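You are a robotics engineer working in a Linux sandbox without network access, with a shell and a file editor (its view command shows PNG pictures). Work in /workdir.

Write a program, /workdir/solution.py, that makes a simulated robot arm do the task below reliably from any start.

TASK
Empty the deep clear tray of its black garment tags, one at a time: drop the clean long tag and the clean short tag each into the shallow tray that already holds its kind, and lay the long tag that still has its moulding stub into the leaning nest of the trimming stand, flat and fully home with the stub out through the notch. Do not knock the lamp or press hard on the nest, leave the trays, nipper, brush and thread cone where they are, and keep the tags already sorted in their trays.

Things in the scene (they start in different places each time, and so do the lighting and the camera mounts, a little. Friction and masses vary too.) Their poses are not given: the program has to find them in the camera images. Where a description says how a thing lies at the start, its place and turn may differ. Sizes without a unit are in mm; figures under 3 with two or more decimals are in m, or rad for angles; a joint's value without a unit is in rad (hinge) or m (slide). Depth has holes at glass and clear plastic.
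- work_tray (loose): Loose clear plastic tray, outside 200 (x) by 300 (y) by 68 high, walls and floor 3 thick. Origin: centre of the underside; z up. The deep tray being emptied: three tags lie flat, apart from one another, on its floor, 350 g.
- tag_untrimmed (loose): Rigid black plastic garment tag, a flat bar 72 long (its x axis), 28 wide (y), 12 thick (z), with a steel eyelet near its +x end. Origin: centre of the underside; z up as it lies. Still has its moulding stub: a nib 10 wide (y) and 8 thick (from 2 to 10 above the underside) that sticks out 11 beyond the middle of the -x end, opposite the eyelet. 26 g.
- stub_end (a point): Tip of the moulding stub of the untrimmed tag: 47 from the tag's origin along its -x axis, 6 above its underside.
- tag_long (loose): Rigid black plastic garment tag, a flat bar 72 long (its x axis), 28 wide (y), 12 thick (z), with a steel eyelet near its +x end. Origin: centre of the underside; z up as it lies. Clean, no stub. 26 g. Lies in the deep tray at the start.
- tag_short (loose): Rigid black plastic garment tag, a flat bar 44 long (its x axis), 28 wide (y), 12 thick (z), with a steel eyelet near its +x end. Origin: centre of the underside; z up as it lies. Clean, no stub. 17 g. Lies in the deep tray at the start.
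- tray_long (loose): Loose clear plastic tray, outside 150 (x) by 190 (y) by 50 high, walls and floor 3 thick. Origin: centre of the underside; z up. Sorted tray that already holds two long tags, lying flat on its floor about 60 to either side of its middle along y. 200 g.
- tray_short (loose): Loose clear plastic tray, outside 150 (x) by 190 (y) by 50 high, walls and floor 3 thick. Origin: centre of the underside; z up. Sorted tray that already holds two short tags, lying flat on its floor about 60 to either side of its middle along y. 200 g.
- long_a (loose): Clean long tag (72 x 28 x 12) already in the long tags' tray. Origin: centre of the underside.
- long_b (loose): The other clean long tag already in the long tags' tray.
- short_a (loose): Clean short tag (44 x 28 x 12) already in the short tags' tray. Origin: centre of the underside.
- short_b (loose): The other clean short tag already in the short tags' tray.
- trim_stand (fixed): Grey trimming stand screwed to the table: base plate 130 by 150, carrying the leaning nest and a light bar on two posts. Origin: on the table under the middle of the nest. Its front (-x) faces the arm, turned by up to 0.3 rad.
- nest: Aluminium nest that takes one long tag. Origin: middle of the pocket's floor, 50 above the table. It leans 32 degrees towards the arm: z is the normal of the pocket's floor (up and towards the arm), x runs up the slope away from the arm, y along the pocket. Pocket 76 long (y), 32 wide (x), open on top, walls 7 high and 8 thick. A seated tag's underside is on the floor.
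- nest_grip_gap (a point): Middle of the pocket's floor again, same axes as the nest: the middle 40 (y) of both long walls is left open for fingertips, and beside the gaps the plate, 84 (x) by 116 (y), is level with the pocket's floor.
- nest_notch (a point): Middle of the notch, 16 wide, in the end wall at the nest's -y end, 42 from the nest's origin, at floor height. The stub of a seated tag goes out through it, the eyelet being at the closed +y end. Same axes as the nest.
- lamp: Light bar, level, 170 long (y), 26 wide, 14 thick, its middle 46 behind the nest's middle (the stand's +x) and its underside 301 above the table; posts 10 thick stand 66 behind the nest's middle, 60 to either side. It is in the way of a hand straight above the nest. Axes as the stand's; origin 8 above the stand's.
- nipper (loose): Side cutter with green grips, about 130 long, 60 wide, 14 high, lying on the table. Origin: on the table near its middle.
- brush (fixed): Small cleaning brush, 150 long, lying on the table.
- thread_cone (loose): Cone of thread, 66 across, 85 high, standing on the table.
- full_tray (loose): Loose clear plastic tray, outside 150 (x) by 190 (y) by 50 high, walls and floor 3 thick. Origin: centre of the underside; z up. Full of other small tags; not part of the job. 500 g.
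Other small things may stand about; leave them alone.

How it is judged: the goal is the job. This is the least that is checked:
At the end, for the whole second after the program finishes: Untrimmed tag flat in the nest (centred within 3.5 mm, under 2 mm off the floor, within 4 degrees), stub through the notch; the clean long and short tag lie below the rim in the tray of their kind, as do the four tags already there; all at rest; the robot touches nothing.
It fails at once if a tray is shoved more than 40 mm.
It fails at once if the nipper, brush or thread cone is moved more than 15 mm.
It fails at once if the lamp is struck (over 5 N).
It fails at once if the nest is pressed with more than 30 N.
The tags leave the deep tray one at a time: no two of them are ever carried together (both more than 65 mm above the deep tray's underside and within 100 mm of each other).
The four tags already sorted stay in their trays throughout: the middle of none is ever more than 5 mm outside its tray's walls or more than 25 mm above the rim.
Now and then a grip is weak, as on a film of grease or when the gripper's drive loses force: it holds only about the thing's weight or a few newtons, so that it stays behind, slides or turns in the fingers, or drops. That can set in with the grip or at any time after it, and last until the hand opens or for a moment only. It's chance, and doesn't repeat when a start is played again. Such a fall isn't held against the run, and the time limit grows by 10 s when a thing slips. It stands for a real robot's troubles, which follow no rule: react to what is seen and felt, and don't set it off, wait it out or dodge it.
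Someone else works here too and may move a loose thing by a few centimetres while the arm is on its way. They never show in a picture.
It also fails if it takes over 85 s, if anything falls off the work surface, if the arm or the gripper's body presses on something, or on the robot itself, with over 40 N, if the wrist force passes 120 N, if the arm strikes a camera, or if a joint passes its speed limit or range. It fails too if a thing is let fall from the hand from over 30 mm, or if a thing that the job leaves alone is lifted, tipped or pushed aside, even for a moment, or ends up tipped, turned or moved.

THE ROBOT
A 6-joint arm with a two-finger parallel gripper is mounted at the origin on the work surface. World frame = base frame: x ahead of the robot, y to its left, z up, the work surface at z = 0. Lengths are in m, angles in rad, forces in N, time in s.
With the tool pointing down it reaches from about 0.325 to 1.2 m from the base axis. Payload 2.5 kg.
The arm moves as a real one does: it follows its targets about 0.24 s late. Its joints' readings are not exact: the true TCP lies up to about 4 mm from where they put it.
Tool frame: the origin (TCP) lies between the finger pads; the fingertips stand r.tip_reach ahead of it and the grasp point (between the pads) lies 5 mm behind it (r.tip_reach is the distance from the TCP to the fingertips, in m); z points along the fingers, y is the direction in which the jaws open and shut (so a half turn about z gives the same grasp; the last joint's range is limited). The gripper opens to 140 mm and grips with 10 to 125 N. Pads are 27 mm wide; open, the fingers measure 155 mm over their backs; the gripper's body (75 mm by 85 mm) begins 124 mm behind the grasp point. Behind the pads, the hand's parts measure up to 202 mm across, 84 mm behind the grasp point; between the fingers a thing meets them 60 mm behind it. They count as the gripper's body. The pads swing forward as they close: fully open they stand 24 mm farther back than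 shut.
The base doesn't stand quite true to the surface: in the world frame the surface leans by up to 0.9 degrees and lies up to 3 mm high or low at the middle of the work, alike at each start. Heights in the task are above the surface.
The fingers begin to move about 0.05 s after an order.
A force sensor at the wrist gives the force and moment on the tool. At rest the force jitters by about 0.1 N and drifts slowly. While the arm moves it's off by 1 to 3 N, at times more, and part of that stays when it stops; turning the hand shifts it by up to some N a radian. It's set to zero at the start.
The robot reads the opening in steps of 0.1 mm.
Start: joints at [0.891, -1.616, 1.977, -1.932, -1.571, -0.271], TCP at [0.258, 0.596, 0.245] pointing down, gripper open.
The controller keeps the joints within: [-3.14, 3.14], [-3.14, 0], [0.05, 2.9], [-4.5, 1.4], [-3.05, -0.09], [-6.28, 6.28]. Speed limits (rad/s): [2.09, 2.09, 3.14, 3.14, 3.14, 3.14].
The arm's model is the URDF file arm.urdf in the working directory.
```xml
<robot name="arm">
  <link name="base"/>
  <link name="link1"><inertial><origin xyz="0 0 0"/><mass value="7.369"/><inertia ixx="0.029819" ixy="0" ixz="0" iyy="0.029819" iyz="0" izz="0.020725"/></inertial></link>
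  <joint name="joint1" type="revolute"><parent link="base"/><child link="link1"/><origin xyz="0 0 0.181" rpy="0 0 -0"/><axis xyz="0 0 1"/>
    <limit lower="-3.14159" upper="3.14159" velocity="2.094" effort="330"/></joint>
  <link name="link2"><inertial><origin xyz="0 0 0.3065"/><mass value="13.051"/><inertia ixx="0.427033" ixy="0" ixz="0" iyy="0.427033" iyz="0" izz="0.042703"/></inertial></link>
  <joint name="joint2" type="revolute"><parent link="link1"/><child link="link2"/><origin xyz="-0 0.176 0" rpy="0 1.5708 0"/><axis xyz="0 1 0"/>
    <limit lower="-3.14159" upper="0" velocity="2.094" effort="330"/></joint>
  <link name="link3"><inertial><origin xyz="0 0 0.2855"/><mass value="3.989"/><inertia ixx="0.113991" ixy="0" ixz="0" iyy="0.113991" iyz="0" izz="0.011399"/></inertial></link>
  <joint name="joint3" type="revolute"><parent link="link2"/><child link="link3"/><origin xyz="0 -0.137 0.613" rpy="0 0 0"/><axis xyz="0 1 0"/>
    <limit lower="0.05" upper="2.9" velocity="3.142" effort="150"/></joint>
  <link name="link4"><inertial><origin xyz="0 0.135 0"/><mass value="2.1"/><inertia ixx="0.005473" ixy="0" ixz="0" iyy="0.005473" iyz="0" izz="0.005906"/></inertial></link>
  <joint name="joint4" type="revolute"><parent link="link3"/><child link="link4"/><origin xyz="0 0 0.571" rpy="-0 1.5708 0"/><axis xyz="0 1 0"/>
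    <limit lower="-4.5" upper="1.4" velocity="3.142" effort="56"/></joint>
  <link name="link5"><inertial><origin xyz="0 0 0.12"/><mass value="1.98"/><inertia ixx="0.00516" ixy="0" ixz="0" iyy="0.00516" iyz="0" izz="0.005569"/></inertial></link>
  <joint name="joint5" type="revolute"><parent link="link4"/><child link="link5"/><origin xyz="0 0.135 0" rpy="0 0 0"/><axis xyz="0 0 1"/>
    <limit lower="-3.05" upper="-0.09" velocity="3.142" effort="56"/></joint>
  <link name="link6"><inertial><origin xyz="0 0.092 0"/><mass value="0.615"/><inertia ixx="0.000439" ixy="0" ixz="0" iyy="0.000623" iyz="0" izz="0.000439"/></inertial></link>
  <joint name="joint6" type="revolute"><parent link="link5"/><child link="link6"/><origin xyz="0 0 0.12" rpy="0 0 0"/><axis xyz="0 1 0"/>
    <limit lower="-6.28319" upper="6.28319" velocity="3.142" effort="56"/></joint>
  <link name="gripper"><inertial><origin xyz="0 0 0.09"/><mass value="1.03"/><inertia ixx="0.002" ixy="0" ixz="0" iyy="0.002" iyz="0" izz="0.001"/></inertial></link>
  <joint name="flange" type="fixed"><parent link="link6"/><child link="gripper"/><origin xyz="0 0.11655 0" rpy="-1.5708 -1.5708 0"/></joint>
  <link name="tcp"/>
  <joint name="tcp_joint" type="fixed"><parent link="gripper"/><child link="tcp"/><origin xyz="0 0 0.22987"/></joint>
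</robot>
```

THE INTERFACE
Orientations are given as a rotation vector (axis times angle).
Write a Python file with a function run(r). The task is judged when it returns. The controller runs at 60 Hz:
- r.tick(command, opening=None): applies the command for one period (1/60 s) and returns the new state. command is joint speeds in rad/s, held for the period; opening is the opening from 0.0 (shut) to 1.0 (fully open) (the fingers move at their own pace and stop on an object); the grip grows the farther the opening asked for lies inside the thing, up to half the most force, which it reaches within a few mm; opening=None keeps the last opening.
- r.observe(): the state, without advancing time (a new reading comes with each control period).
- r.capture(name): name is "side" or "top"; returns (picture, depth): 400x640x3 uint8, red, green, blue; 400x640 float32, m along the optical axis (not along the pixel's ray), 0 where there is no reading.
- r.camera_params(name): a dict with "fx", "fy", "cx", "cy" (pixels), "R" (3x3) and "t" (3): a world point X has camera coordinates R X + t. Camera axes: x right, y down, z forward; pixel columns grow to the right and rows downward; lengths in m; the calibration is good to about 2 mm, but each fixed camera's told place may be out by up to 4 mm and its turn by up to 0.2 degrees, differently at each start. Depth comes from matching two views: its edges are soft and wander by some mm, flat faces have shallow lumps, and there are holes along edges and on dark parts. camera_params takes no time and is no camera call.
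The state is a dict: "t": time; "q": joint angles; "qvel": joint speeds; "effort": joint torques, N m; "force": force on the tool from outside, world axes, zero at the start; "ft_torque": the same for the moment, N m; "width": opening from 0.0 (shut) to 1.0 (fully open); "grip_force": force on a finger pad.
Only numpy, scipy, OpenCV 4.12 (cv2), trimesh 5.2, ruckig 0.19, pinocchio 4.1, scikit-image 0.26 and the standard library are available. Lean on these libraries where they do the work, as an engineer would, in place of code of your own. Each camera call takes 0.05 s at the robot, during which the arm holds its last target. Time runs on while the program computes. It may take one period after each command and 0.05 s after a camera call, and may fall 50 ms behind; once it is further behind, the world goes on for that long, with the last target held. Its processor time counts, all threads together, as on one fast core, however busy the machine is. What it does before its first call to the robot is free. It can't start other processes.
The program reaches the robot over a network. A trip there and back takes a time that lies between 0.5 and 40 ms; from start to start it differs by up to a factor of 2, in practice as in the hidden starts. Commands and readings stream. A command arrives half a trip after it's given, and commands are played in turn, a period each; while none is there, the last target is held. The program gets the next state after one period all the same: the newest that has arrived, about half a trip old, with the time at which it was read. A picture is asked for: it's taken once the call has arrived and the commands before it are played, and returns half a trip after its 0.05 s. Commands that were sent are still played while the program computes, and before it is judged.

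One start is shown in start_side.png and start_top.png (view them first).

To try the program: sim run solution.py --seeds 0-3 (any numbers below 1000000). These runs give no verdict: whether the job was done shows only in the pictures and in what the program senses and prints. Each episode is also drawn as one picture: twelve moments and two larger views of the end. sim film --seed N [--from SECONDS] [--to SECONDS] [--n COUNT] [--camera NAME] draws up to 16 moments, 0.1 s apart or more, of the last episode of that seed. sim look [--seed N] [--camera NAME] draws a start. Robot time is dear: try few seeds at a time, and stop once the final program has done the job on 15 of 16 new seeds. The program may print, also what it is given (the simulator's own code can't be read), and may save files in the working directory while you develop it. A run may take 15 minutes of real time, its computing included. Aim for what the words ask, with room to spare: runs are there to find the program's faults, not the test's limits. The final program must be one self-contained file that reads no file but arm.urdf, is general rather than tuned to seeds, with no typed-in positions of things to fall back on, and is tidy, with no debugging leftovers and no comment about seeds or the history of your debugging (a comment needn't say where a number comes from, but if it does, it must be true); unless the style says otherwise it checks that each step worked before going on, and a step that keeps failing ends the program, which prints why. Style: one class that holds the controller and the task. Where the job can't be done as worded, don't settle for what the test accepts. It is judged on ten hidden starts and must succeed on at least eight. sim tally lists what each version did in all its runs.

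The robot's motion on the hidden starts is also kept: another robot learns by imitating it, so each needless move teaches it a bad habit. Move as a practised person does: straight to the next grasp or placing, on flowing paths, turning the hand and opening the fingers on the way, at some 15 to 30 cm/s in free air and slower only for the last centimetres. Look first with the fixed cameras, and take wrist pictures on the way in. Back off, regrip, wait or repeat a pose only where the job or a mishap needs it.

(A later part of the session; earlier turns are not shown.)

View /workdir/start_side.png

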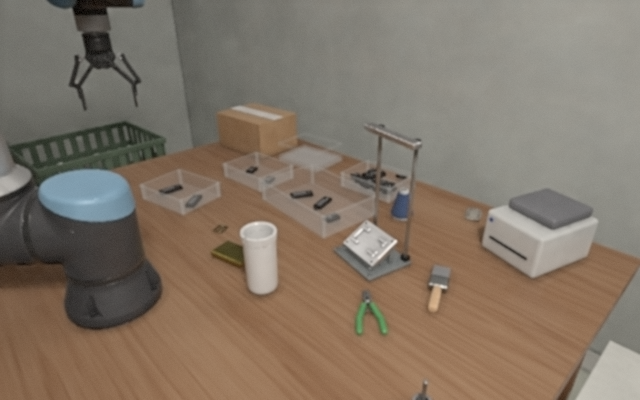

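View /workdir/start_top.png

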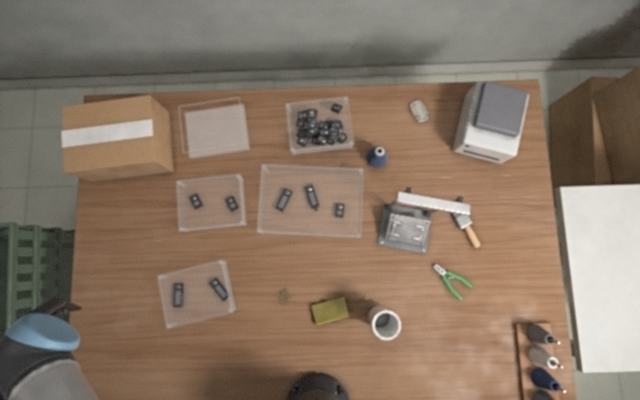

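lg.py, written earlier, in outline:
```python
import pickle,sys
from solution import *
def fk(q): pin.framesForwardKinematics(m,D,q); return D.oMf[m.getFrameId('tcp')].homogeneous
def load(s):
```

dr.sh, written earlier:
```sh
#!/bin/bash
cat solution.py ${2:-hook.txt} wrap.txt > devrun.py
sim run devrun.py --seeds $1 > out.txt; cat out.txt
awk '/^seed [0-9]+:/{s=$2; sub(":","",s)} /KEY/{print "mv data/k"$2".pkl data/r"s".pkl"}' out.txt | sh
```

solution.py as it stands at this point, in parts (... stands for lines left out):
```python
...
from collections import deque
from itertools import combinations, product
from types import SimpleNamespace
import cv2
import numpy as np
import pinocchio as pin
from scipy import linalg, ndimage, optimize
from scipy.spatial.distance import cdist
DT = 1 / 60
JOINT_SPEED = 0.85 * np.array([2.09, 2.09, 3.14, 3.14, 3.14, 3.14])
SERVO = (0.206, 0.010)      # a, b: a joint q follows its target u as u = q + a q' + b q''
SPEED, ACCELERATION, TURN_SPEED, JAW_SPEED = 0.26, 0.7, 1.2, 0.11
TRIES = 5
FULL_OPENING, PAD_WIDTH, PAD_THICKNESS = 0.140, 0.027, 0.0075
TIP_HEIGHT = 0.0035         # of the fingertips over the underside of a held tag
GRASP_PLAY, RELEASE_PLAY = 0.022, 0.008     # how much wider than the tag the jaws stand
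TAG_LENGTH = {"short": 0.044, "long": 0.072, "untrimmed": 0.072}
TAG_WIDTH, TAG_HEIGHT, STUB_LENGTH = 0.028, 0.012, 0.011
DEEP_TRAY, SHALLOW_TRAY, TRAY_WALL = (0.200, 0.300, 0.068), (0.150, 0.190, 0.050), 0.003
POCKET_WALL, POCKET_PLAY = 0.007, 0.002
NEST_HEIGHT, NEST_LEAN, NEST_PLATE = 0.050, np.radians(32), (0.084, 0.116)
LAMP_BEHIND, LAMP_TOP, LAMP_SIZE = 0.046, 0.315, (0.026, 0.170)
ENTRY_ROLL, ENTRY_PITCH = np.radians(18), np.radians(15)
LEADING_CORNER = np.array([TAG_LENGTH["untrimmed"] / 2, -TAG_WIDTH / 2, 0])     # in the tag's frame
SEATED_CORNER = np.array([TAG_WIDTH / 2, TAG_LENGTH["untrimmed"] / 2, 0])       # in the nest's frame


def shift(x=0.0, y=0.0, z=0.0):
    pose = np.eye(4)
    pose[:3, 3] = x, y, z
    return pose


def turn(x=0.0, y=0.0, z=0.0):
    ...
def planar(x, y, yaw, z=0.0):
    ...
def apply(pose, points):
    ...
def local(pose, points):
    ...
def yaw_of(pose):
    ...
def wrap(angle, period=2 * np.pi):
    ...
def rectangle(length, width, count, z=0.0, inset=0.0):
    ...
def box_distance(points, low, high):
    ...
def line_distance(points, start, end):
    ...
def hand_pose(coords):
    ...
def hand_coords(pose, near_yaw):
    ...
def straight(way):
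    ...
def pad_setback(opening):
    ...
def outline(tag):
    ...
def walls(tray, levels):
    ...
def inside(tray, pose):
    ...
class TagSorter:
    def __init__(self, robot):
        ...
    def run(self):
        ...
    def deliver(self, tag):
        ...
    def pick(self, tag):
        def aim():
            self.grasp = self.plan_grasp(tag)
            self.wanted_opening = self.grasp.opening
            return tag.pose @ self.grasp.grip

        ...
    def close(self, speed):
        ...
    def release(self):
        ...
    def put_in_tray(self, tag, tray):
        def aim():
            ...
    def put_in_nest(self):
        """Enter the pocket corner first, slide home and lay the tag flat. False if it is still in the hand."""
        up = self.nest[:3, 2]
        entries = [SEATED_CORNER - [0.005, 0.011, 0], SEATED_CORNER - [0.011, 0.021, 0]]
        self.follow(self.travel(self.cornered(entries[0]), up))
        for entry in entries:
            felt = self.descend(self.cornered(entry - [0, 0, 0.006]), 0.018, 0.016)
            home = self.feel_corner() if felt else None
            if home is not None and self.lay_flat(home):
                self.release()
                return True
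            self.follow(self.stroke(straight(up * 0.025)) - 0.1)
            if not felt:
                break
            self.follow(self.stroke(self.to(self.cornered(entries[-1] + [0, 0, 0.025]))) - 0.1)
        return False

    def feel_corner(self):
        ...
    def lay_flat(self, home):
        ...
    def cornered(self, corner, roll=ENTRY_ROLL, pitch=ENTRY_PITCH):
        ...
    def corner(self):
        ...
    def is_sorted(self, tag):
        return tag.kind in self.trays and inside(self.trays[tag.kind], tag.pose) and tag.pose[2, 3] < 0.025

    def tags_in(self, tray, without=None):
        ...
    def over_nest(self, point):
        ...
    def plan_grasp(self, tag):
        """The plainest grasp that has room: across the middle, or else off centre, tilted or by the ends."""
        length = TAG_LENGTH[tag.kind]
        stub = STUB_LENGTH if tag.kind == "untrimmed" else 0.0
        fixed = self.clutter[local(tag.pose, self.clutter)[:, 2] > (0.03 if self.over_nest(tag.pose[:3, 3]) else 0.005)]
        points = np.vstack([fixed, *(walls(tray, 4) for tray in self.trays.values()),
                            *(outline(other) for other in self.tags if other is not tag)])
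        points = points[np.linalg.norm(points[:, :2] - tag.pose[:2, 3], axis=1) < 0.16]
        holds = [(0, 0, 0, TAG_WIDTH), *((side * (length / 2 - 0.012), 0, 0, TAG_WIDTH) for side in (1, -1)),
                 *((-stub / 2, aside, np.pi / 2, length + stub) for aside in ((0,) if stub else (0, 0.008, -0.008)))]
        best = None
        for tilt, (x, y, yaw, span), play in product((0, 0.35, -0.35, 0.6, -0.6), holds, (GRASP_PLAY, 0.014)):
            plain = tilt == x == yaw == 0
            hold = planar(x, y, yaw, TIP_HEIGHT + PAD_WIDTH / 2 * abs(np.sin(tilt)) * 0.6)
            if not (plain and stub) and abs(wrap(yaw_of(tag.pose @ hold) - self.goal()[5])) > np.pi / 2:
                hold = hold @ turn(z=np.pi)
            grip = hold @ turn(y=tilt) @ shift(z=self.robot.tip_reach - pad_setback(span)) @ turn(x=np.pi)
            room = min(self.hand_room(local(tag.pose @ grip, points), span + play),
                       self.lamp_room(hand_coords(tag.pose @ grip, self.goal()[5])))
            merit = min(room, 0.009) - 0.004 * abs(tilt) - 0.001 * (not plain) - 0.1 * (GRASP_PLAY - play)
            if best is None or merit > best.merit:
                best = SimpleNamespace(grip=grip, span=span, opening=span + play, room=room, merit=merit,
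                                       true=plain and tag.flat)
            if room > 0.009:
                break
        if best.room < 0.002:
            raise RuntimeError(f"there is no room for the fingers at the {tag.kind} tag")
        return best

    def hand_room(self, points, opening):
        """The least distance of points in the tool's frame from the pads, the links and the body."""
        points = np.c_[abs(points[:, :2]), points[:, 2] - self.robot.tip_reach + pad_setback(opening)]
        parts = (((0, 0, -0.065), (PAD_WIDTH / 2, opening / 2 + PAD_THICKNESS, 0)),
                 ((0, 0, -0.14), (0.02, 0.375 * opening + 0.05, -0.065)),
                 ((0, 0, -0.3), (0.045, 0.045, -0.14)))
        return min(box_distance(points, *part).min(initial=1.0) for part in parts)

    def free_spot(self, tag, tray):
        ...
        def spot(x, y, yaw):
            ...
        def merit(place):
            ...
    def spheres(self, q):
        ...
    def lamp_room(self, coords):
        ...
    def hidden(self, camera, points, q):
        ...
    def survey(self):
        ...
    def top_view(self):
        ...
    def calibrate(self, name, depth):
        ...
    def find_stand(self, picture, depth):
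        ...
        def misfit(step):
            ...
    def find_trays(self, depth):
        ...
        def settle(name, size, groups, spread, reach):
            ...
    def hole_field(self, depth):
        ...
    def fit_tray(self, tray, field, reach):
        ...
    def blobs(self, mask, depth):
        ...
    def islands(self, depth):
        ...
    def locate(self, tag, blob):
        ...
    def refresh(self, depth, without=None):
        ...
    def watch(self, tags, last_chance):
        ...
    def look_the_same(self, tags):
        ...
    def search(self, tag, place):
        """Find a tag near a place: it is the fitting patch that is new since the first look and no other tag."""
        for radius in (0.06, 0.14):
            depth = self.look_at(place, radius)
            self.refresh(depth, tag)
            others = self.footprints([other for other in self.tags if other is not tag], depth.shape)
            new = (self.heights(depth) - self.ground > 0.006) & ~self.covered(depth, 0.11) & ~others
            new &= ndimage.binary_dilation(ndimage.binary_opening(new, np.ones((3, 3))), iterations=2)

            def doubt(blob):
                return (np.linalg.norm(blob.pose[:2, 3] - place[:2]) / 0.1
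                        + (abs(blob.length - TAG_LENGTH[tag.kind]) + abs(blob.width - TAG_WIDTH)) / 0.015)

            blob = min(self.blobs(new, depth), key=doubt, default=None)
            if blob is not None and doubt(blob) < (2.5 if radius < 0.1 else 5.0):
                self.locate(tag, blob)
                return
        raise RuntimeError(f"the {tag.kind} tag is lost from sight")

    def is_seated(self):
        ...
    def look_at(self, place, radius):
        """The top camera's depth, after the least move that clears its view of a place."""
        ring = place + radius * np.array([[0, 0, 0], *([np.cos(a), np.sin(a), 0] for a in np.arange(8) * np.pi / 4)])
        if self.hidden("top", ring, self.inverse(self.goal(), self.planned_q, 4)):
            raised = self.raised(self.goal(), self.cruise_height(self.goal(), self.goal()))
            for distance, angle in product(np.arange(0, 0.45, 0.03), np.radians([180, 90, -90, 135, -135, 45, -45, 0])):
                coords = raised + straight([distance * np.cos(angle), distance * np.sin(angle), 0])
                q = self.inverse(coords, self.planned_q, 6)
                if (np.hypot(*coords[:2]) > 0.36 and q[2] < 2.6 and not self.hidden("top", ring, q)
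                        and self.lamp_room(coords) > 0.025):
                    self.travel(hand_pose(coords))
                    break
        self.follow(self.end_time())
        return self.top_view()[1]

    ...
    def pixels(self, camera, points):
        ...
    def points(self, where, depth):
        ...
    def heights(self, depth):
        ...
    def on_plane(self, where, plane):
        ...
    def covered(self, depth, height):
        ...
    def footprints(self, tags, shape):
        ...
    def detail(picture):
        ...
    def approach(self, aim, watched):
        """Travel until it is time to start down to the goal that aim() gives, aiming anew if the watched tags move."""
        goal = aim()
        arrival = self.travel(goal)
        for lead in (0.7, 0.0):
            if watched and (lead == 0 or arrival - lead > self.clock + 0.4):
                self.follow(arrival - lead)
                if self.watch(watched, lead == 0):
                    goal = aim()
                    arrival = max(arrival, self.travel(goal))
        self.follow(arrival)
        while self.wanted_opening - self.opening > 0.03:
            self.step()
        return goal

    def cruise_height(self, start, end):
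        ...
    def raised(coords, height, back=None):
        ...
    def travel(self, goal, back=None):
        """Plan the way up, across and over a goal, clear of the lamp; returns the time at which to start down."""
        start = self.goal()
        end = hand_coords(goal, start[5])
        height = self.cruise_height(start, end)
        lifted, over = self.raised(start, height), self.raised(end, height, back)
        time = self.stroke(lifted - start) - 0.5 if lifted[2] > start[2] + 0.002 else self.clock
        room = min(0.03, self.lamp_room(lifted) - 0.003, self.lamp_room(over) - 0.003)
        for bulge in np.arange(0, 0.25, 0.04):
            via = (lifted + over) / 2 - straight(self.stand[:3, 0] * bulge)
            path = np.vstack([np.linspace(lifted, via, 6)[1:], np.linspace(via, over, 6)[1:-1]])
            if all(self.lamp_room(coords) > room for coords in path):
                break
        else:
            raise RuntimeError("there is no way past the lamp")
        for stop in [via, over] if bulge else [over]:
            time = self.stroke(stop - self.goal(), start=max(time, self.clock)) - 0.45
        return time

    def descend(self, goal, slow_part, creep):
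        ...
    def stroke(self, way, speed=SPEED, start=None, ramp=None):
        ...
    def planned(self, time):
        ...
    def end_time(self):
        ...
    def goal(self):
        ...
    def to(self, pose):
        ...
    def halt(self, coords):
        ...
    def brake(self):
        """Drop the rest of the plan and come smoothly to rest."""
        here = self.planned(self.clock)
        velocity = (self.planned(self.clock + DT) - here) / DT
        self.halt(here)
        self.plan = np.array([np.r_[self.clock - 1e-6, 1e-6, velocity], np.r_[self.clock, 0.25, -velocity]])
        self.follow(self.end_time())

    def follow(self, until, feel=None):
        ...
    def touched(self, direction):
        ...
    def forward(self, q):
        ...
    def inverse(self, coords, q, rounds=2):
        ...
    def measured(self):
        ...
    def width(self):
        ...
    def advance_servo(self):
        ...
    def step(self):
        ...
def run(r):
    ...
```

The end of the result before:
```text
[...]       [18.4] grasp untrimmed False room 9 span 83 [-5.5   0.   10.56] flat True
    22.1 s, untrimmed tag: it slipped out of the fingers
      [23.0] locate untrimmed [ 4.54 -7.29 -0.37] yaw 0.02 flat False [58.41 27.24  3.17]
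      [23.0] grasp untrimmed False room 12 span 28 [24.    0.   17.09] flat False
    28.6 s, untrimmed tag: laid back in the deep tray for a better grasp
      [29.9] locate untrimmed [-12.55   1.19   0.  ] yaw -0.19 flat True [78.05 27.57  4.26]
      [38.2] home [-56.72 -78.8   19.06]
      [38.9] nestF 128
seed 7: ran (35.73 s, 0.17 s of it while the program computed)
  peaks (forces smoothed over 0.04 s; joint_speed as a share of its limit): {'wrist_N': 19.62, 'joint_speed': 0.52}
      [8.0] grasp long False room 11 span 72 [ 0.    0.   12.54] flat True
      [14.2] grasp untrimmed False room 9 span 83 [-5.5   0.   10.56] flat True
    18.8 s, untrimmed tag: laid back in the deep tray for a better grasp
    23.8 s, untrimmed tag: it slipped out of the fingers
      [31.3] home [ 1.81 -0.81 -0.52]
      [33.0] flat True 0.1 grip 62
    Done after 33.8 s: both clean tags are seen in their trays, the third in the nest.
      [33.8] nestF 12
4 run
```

```bash
cd /workdir; python3 lg.py 3 24 46; python3 lg.py 1 0 21 pics/b.png
```

View /workdir/pics/a.png

View /workdir/pics/b.png

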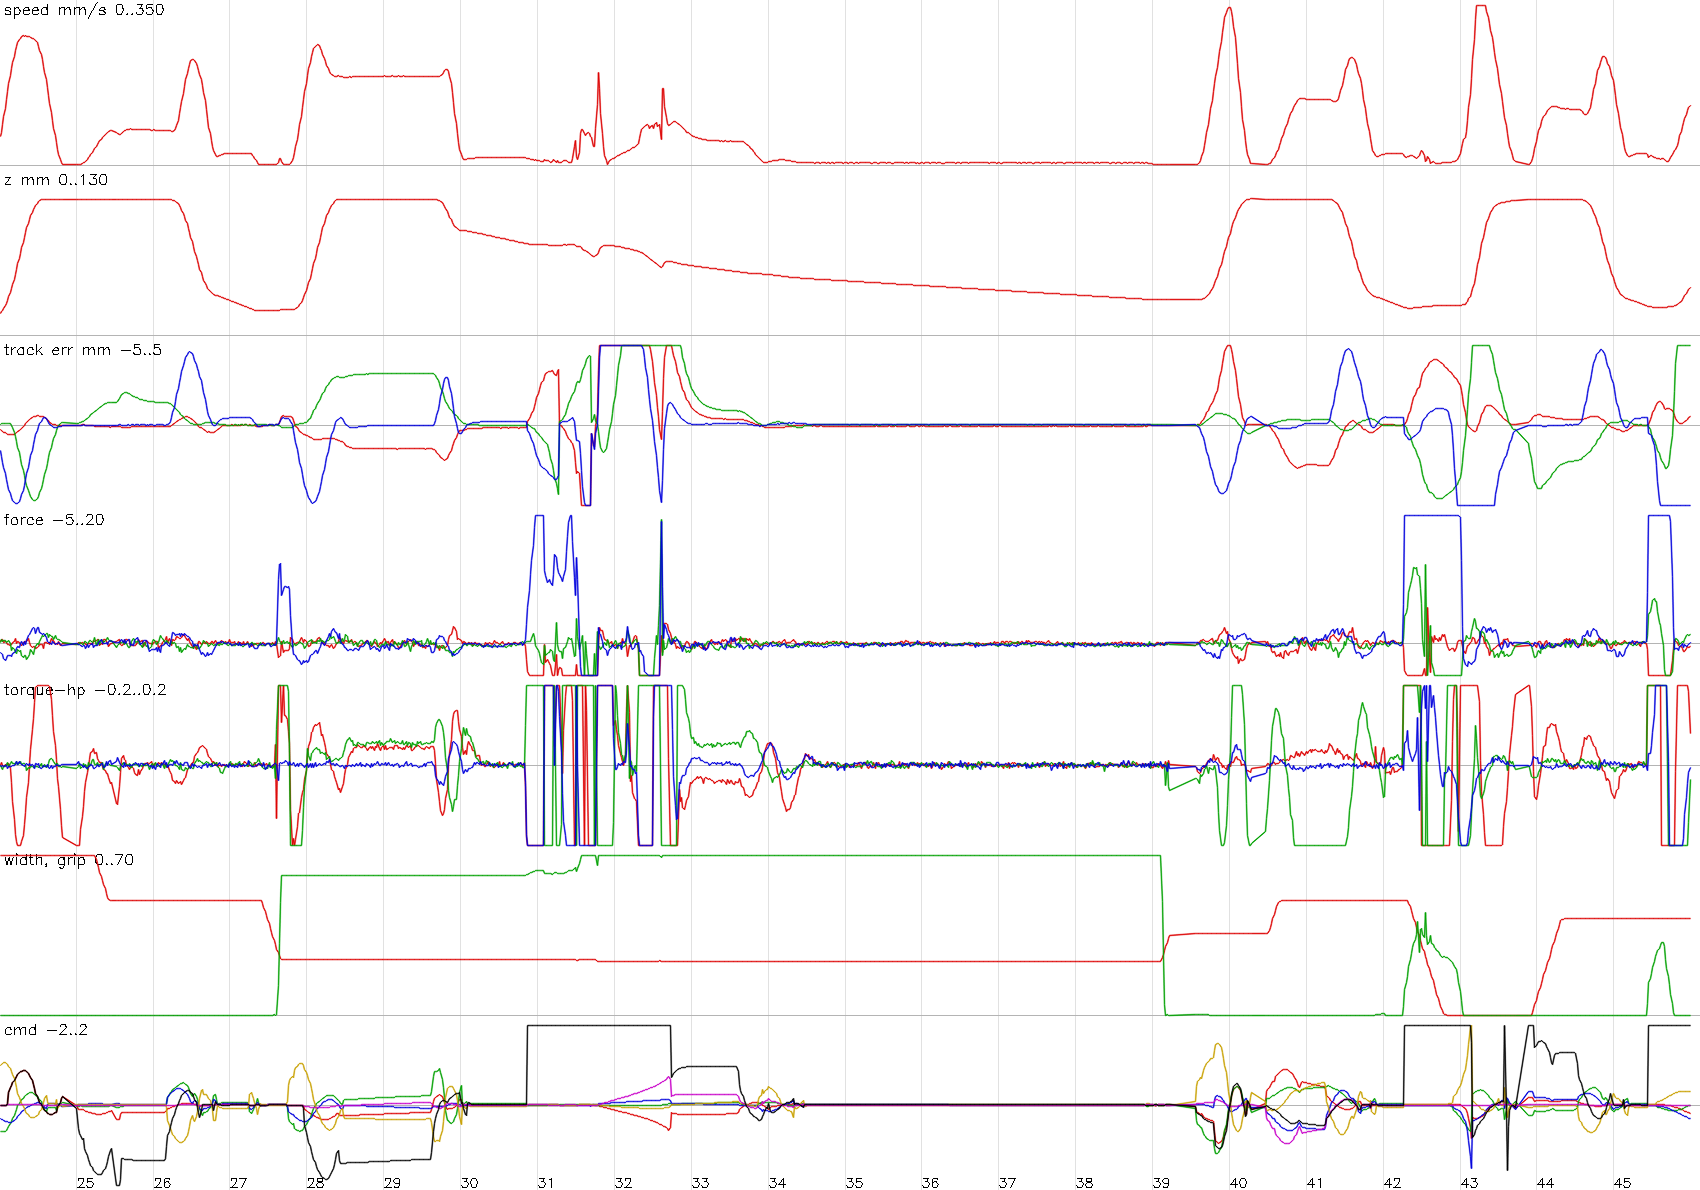

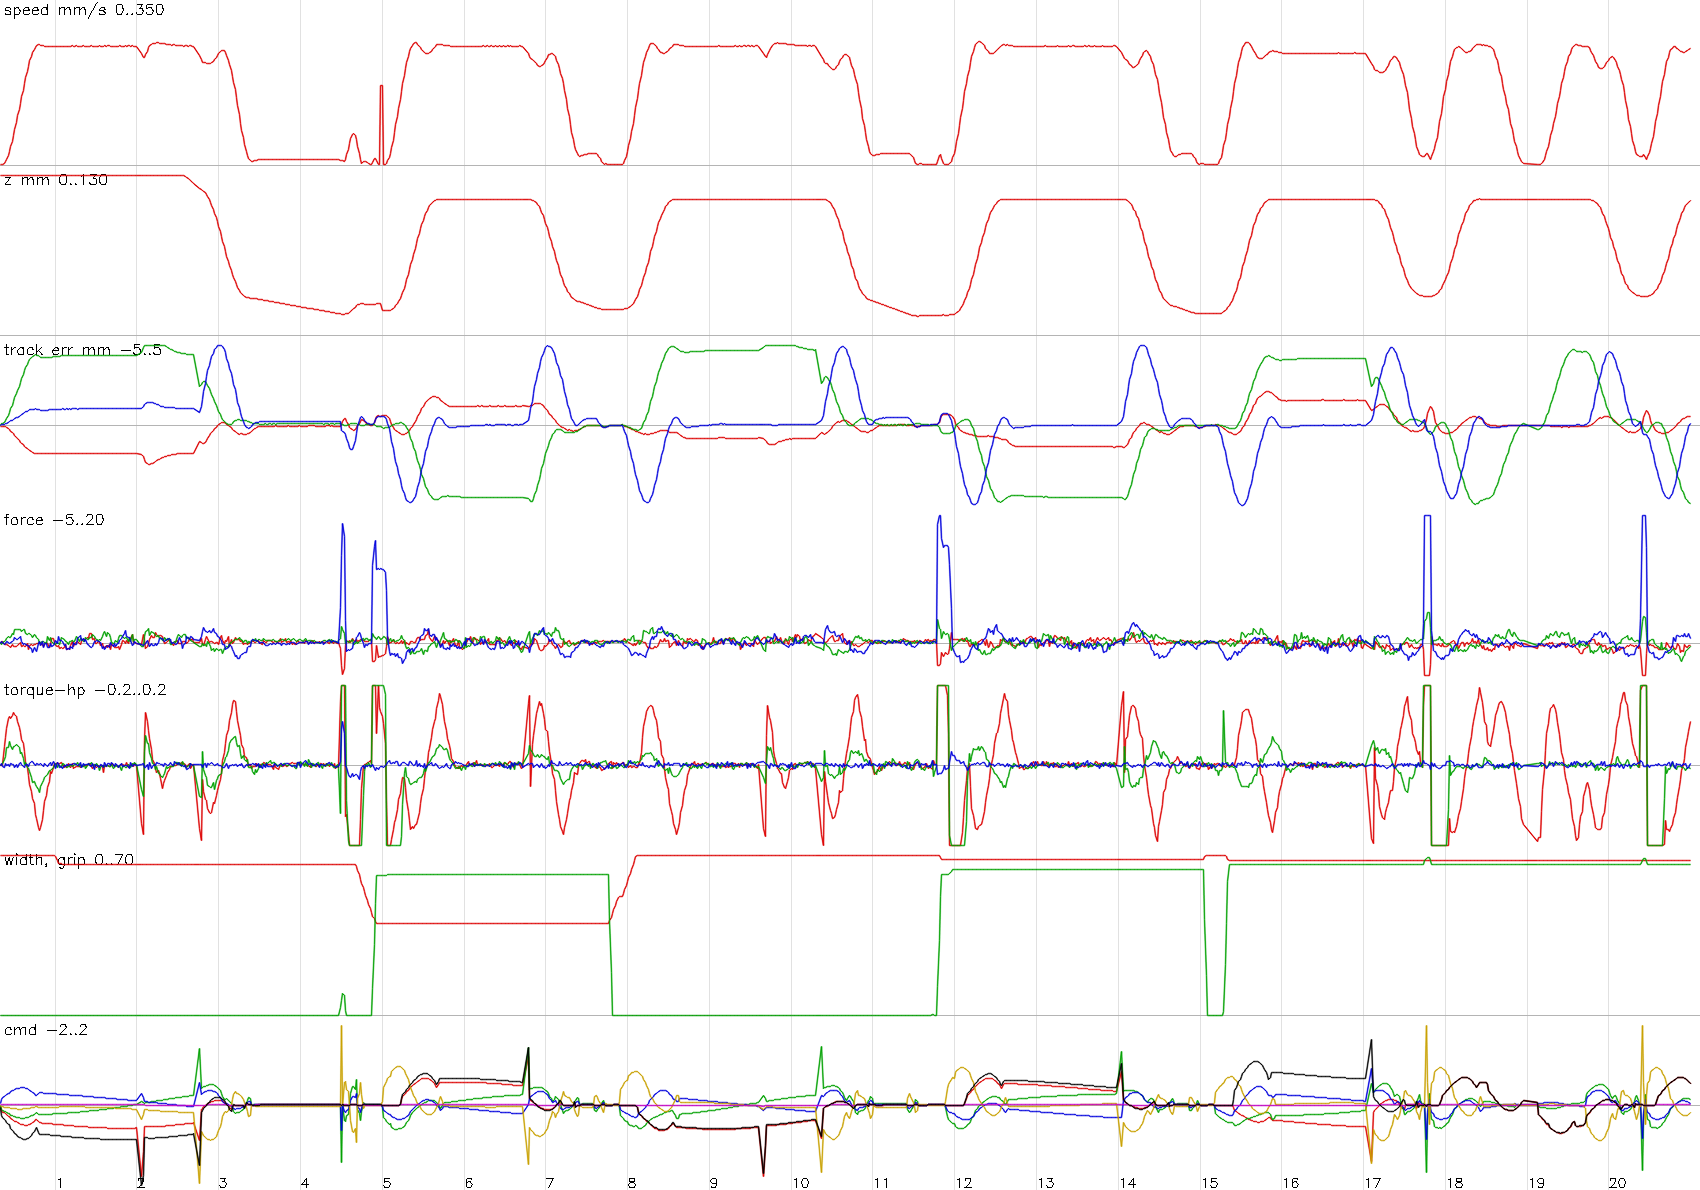

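```bash
cd /workdir; cat > pv.py <<'E'
from lg import *
# pv.py seed t0 t1 : top pictures + heights
d=load(sys.argv[1]);t0,t1=map(float,sys.argv[2:4]);rows=[];last=-9
for n,t,q,(im,z) in d['pics']:
    if n=='top' and t0<=t<=t1 and t-last>.4:
        last=t;p=d['ptop'];v,u=np.mgrid[:400,:640]
        X=local(d['table'],(np.stack([(u-p['cx'])/p['fx']*z,(v-p['cy'])/p['fy']*z,z],-1)-p['t'])@p['R'])
        c=cv2.applyColorMap(np.clip((X[...,2]+.01)/.1*255,0,255).astype(np.uint8),cv2.COLORMAP_TURBO);c[z==0]=0
        r=cv2.resize(np.hstack([im[140:330,130:470,::-1],c[140:330,130:470]]),None,fx=2.4,fy=2.4);cv2.putText(r,'%.1f'%t,(5,20),0,.7,(255,255,255),2);rows.append(r)
cv2.imwrite(sys.argv[4] if len(sys.argv)>4 else 'pics/a.png',np.vstack(rows[:4]))
E
python3 pv.py 3 17.5 19.2; python3 lg.py 7 20 34 pics/b.png; python3 -c "
from lg import *
print(min(l['q'][5] for l in load(3)['log']))"
```

View /workdir/pics/a.png

View /workdir/pics/b.png

```text
-6.283200721840119
```

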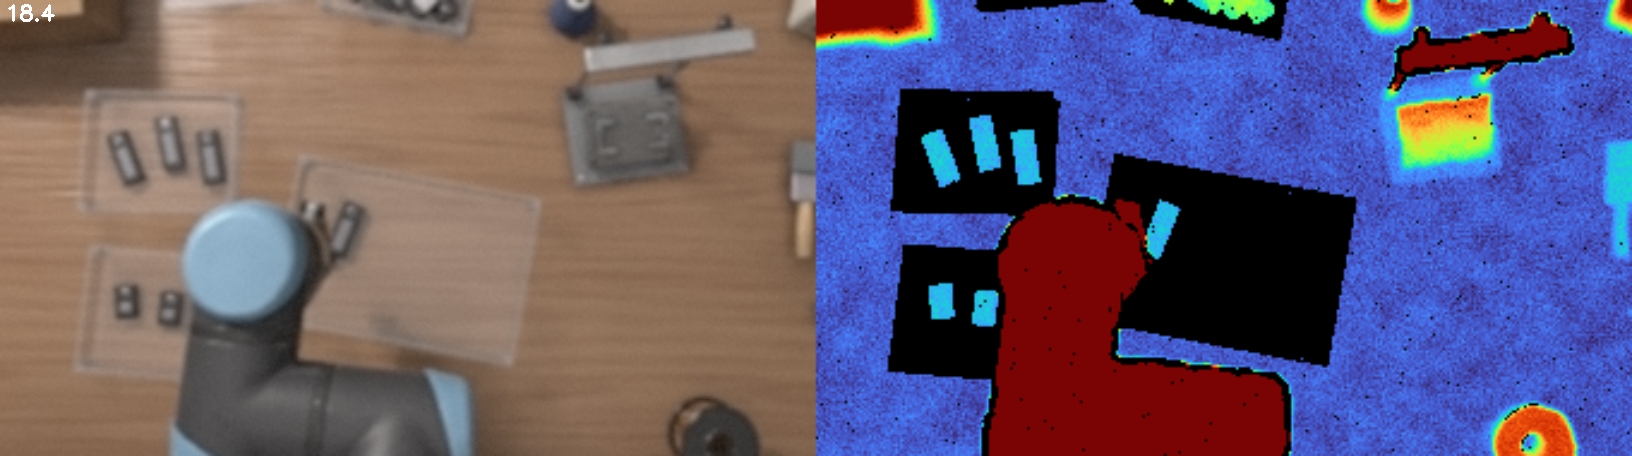

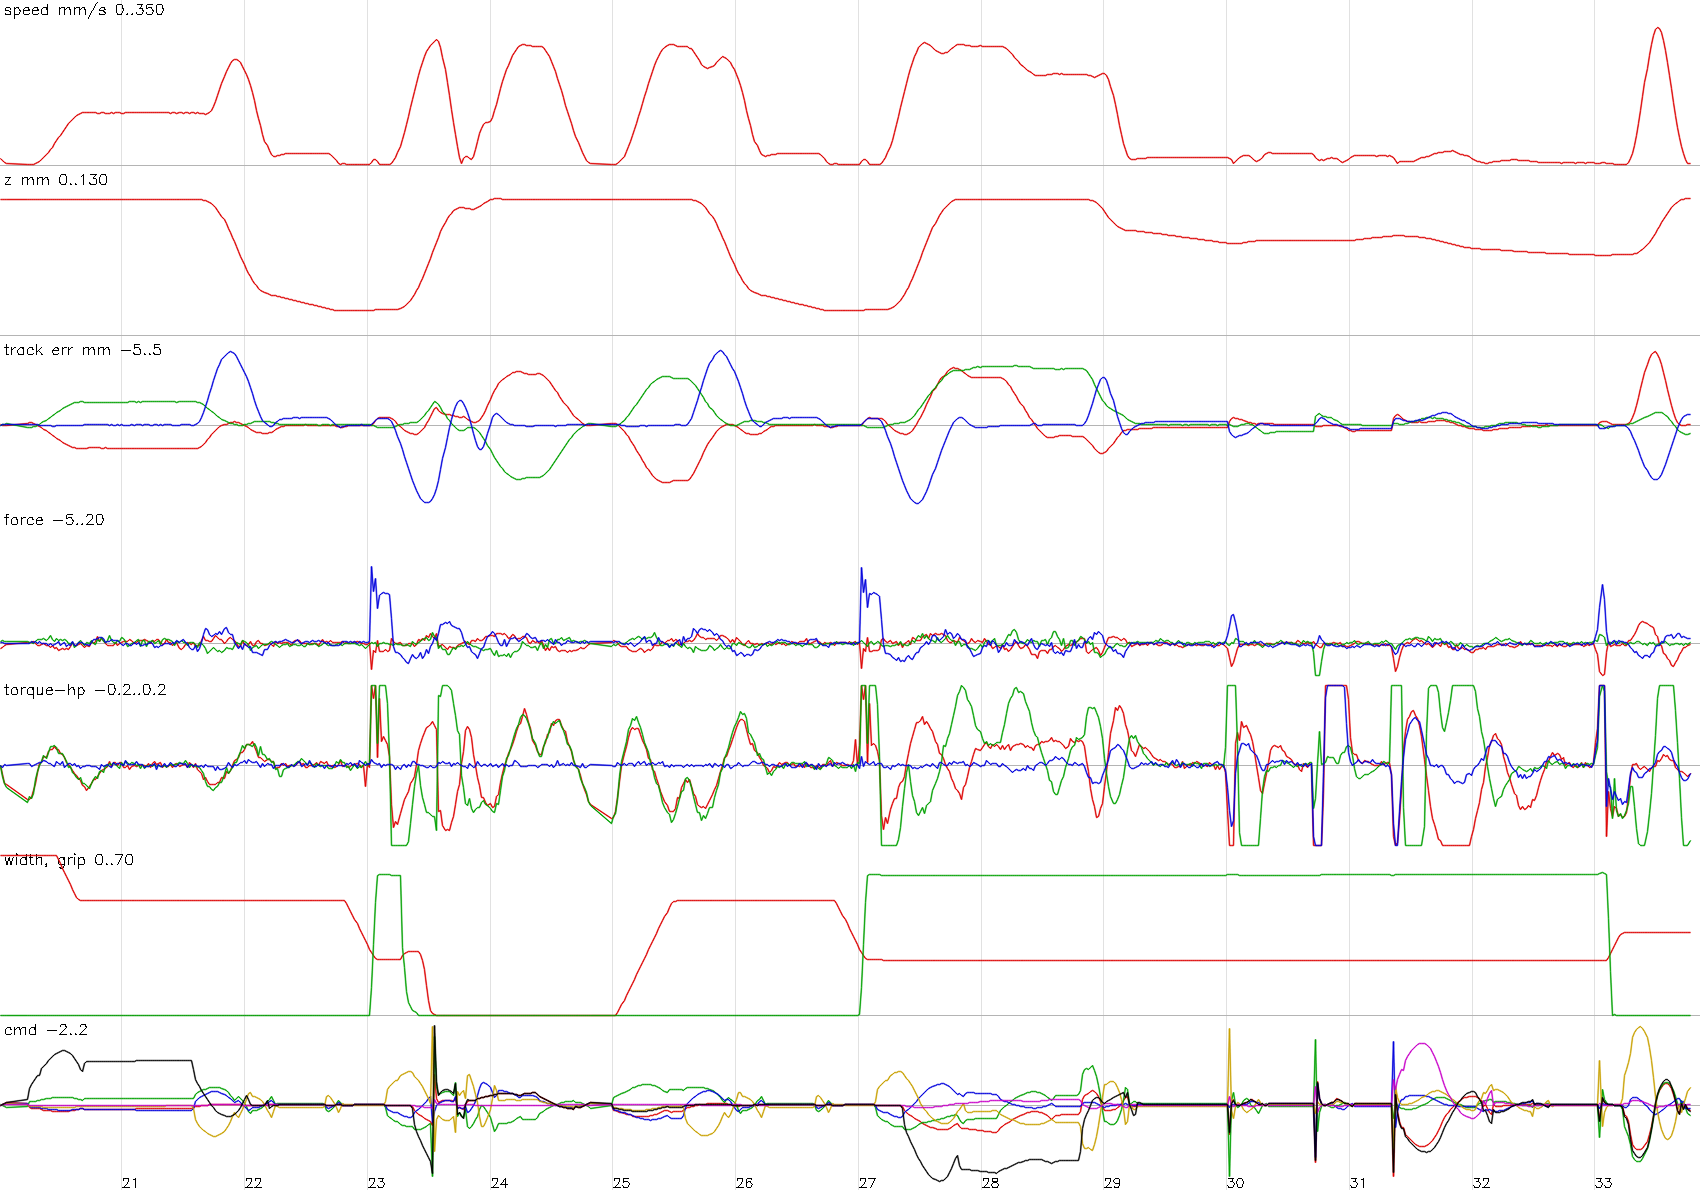

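```bash
cd /workdir; cat > ed.py <<'E'
s=open('/workdir/solution.py').read()
def rep(a,b):
    global s
    assert s.count(a)==1,(s.count(a),a)
    s=s.replace(a,b)
def save(): open('/workdir/solution.py','w').write(s)
E
python3 - <<'E'
from ed import *
rep("""            self.wanted_opening = self.grasp.opening
            return tag""","""            return tag""")
rep("""        goal = aim()
        arrival = self.travel(goal)
        for lead""","""        def set_off():
            goal = aim()
            arrival = self.travel(goal)
            if not self.held:
                while self.planned(self.clock)[2] < DEEP_TRAY[2] + self.robot.tip_reach:
                    self.step()
                self.wanted_opening = self.grasp.opening
            return goal, arrival

        goal, arrival = set_off()
        for lead""")
rep("""                    goal = aim()
                    arrival = max(arrival, self.travel(goal))
""","""                    goal, new_arrival = set_off()
                    arrival = max(arrival, new_arrival)
""")
rep("while self.wanted_opening - self.opening > 0.03:","while not self.held and abs(self.wanted_opening - self.opening) > 0.03:")
rep("if not (plain and stub) and abs(wrap(yaw_of(tag.pose @ hold) - self.goal()[5])) > np.pi / 2:","if abs(wrap(yaw_of(tag.pose @ hold) - self.goal()[5] / 2)) > np.pi / 2:")
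rep("""        end = hand_coords(goal, start[5])
""","""        end = hand_coords(goal, np.clip(start[5], -1.6, 1.6))     # keeps the last joint within its range
""")
rep("(((0, 0, -0.065),","(((0, 0, -0.072),");rep("0.05, -0.065))","0.05, -0.072))")
rep("0.001 * (not plain)","0.002 * (not plain)")
rep("""        self.halt(here)
        self.plan = np.array([np.r_[self.clock - 1e-6, 1e-6, velocity], np.r_[self.clock, 0.25, -velocity]])""","""        self.rest = here - velocity
        self.plan = np.array([np.r_[self.clock - 1.5, 1.0, velocity], np.r_[self.clock, 0.3, -velocity]])""")
rep("""        for radius in (0.06, 0.14):
            depth = self.look_at(place, radius)""","""        radius = 0.075
        for _ in range(3):
            depth = self.look_at(place, radius)""")
rep("""            if blob is not None and doubt(blob) < (2.5 if radius < 0.1 else 5.0):
                self.locate(tag, blob)
                return
""","""            if blob is None or doubt(blob) > 30 * radius:
                radius = 0.15
            elif (self.covered(depth, 0.11) & self.footprints([SimpleNamespace(kind=tag.kind, pose=blob.pose)], depth.shape)).any() \\
                    and self.hidden("top", blob.pose[:3, 3] + 0.05 * RING, self.servo[0]):
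                place = blob.pose[:3, 3]
            else:
                self.locate(tag, blob)
                return
""")
rep("""            elif (self.covered(depth, 0.11) & self.footprints([SimpleNamespace(kind=tag.kind, pose=blob.pose)], depth.shape)).any() \\
                    and self.hidden("top", blob.pose[:3, 3] + 0.05 * RING, self.servo[0]):""","""            elif self.hidden("top", blob.pose[:3, 3] + 0.05 * RING, self.servo[0]):""")
rep("ring = place + radius * np.array([[0, 0, 0], *([np.cos(a), np.sin(a), 0] for a in np.arange(8) * np.pi / 4)])","ring = place + radius * RING")
rep("# in the nest's frame\n","# in the nest's frame\nRING = np.array([[0, 0, 0], *([np.cos(a), np.sin(a), 0] for a in np.arange(12) * np.pi / 6)])\n")
rep("""        for entry in entries:
            felt = self.descend(self.cornered(entry - [0, 0, 0.006]), 0.018, 0.016)
            home = self.feel_corner() if felt else None""","""        for entry in entries:
            if self.state["grip_force"] < 15:
                break
            felt = self.descend(self.cornered(entry - [0, 0, 0.006]), 0.018, 0.016)
            home = self.feel_corner() if felt and self.corner()[2] < 0.011 else None""")
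save()
E
./dr.sh 1,3,6,8 | grep -v "KEY\|drawn\|printed"
```

```text
seed 1: ran (30.92 s, 0.13 s of it while the program computed)
  peaks (forces smoothed over 0.04 s; joint_speed as a share of its limit): {'wrist_N': 16.61, 'joint_speed': 0.51}
      [22.4] home None
      [25.8] home [  5.81 -12.89   2.24]
      [28.3] flat True -3.2 grip 62
    Done after 29.0 s: both clean tags are seen in their trays, the third in the nest.
      [29.0] nestF 8
seed 3: ran (25.33 s, 0.15 s of it while the program computed)
  peaks (forces smoothed over 0.04 s; joint_speed as a share of its limit): {'wrist_N': 16.37, 'joint_speed': 0.5}
      [21.1] home [ 1.1   4.52 -1.58]
      [22.6] flat True 1.0 grip 62
    Done after 23.4 s: both clean tags are seen in their trays, the third in the nest.
      [23.4] nestF 12
seed 6: ran (26.52 s, 0.21 s of it while the program computed)
  peaks (forces smoothed over 0.04 s; joint_speed as a share of its limit): {'wrist_N': 18.82, 'joint_speed': 0.52}
      [22.1] home [ 3.49 -0.81 -2.13]
      [23.8] flat True 0.1 grip 62
    Done after 24.5 s: both clean tags are seen in their trays, the third in the nest.
      [24.5] nestF 10
seed 8: ran (24.97 s, 0.16 s of it while the program computed)
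  peaks (forces smoothed over 0.04 s; joint_speed as a share of its limit): {'wrist_N': 14.97, 'joint_speed': 0.43}
      [20.6] home [ 2.56  2.3  -1.19]
      [22.2] flat True 0.4 grip 62
    Done after 23.0 s: both clean tags are seen in their trays, the third in the nest.
      [23.0] nestF 13
4 run
```

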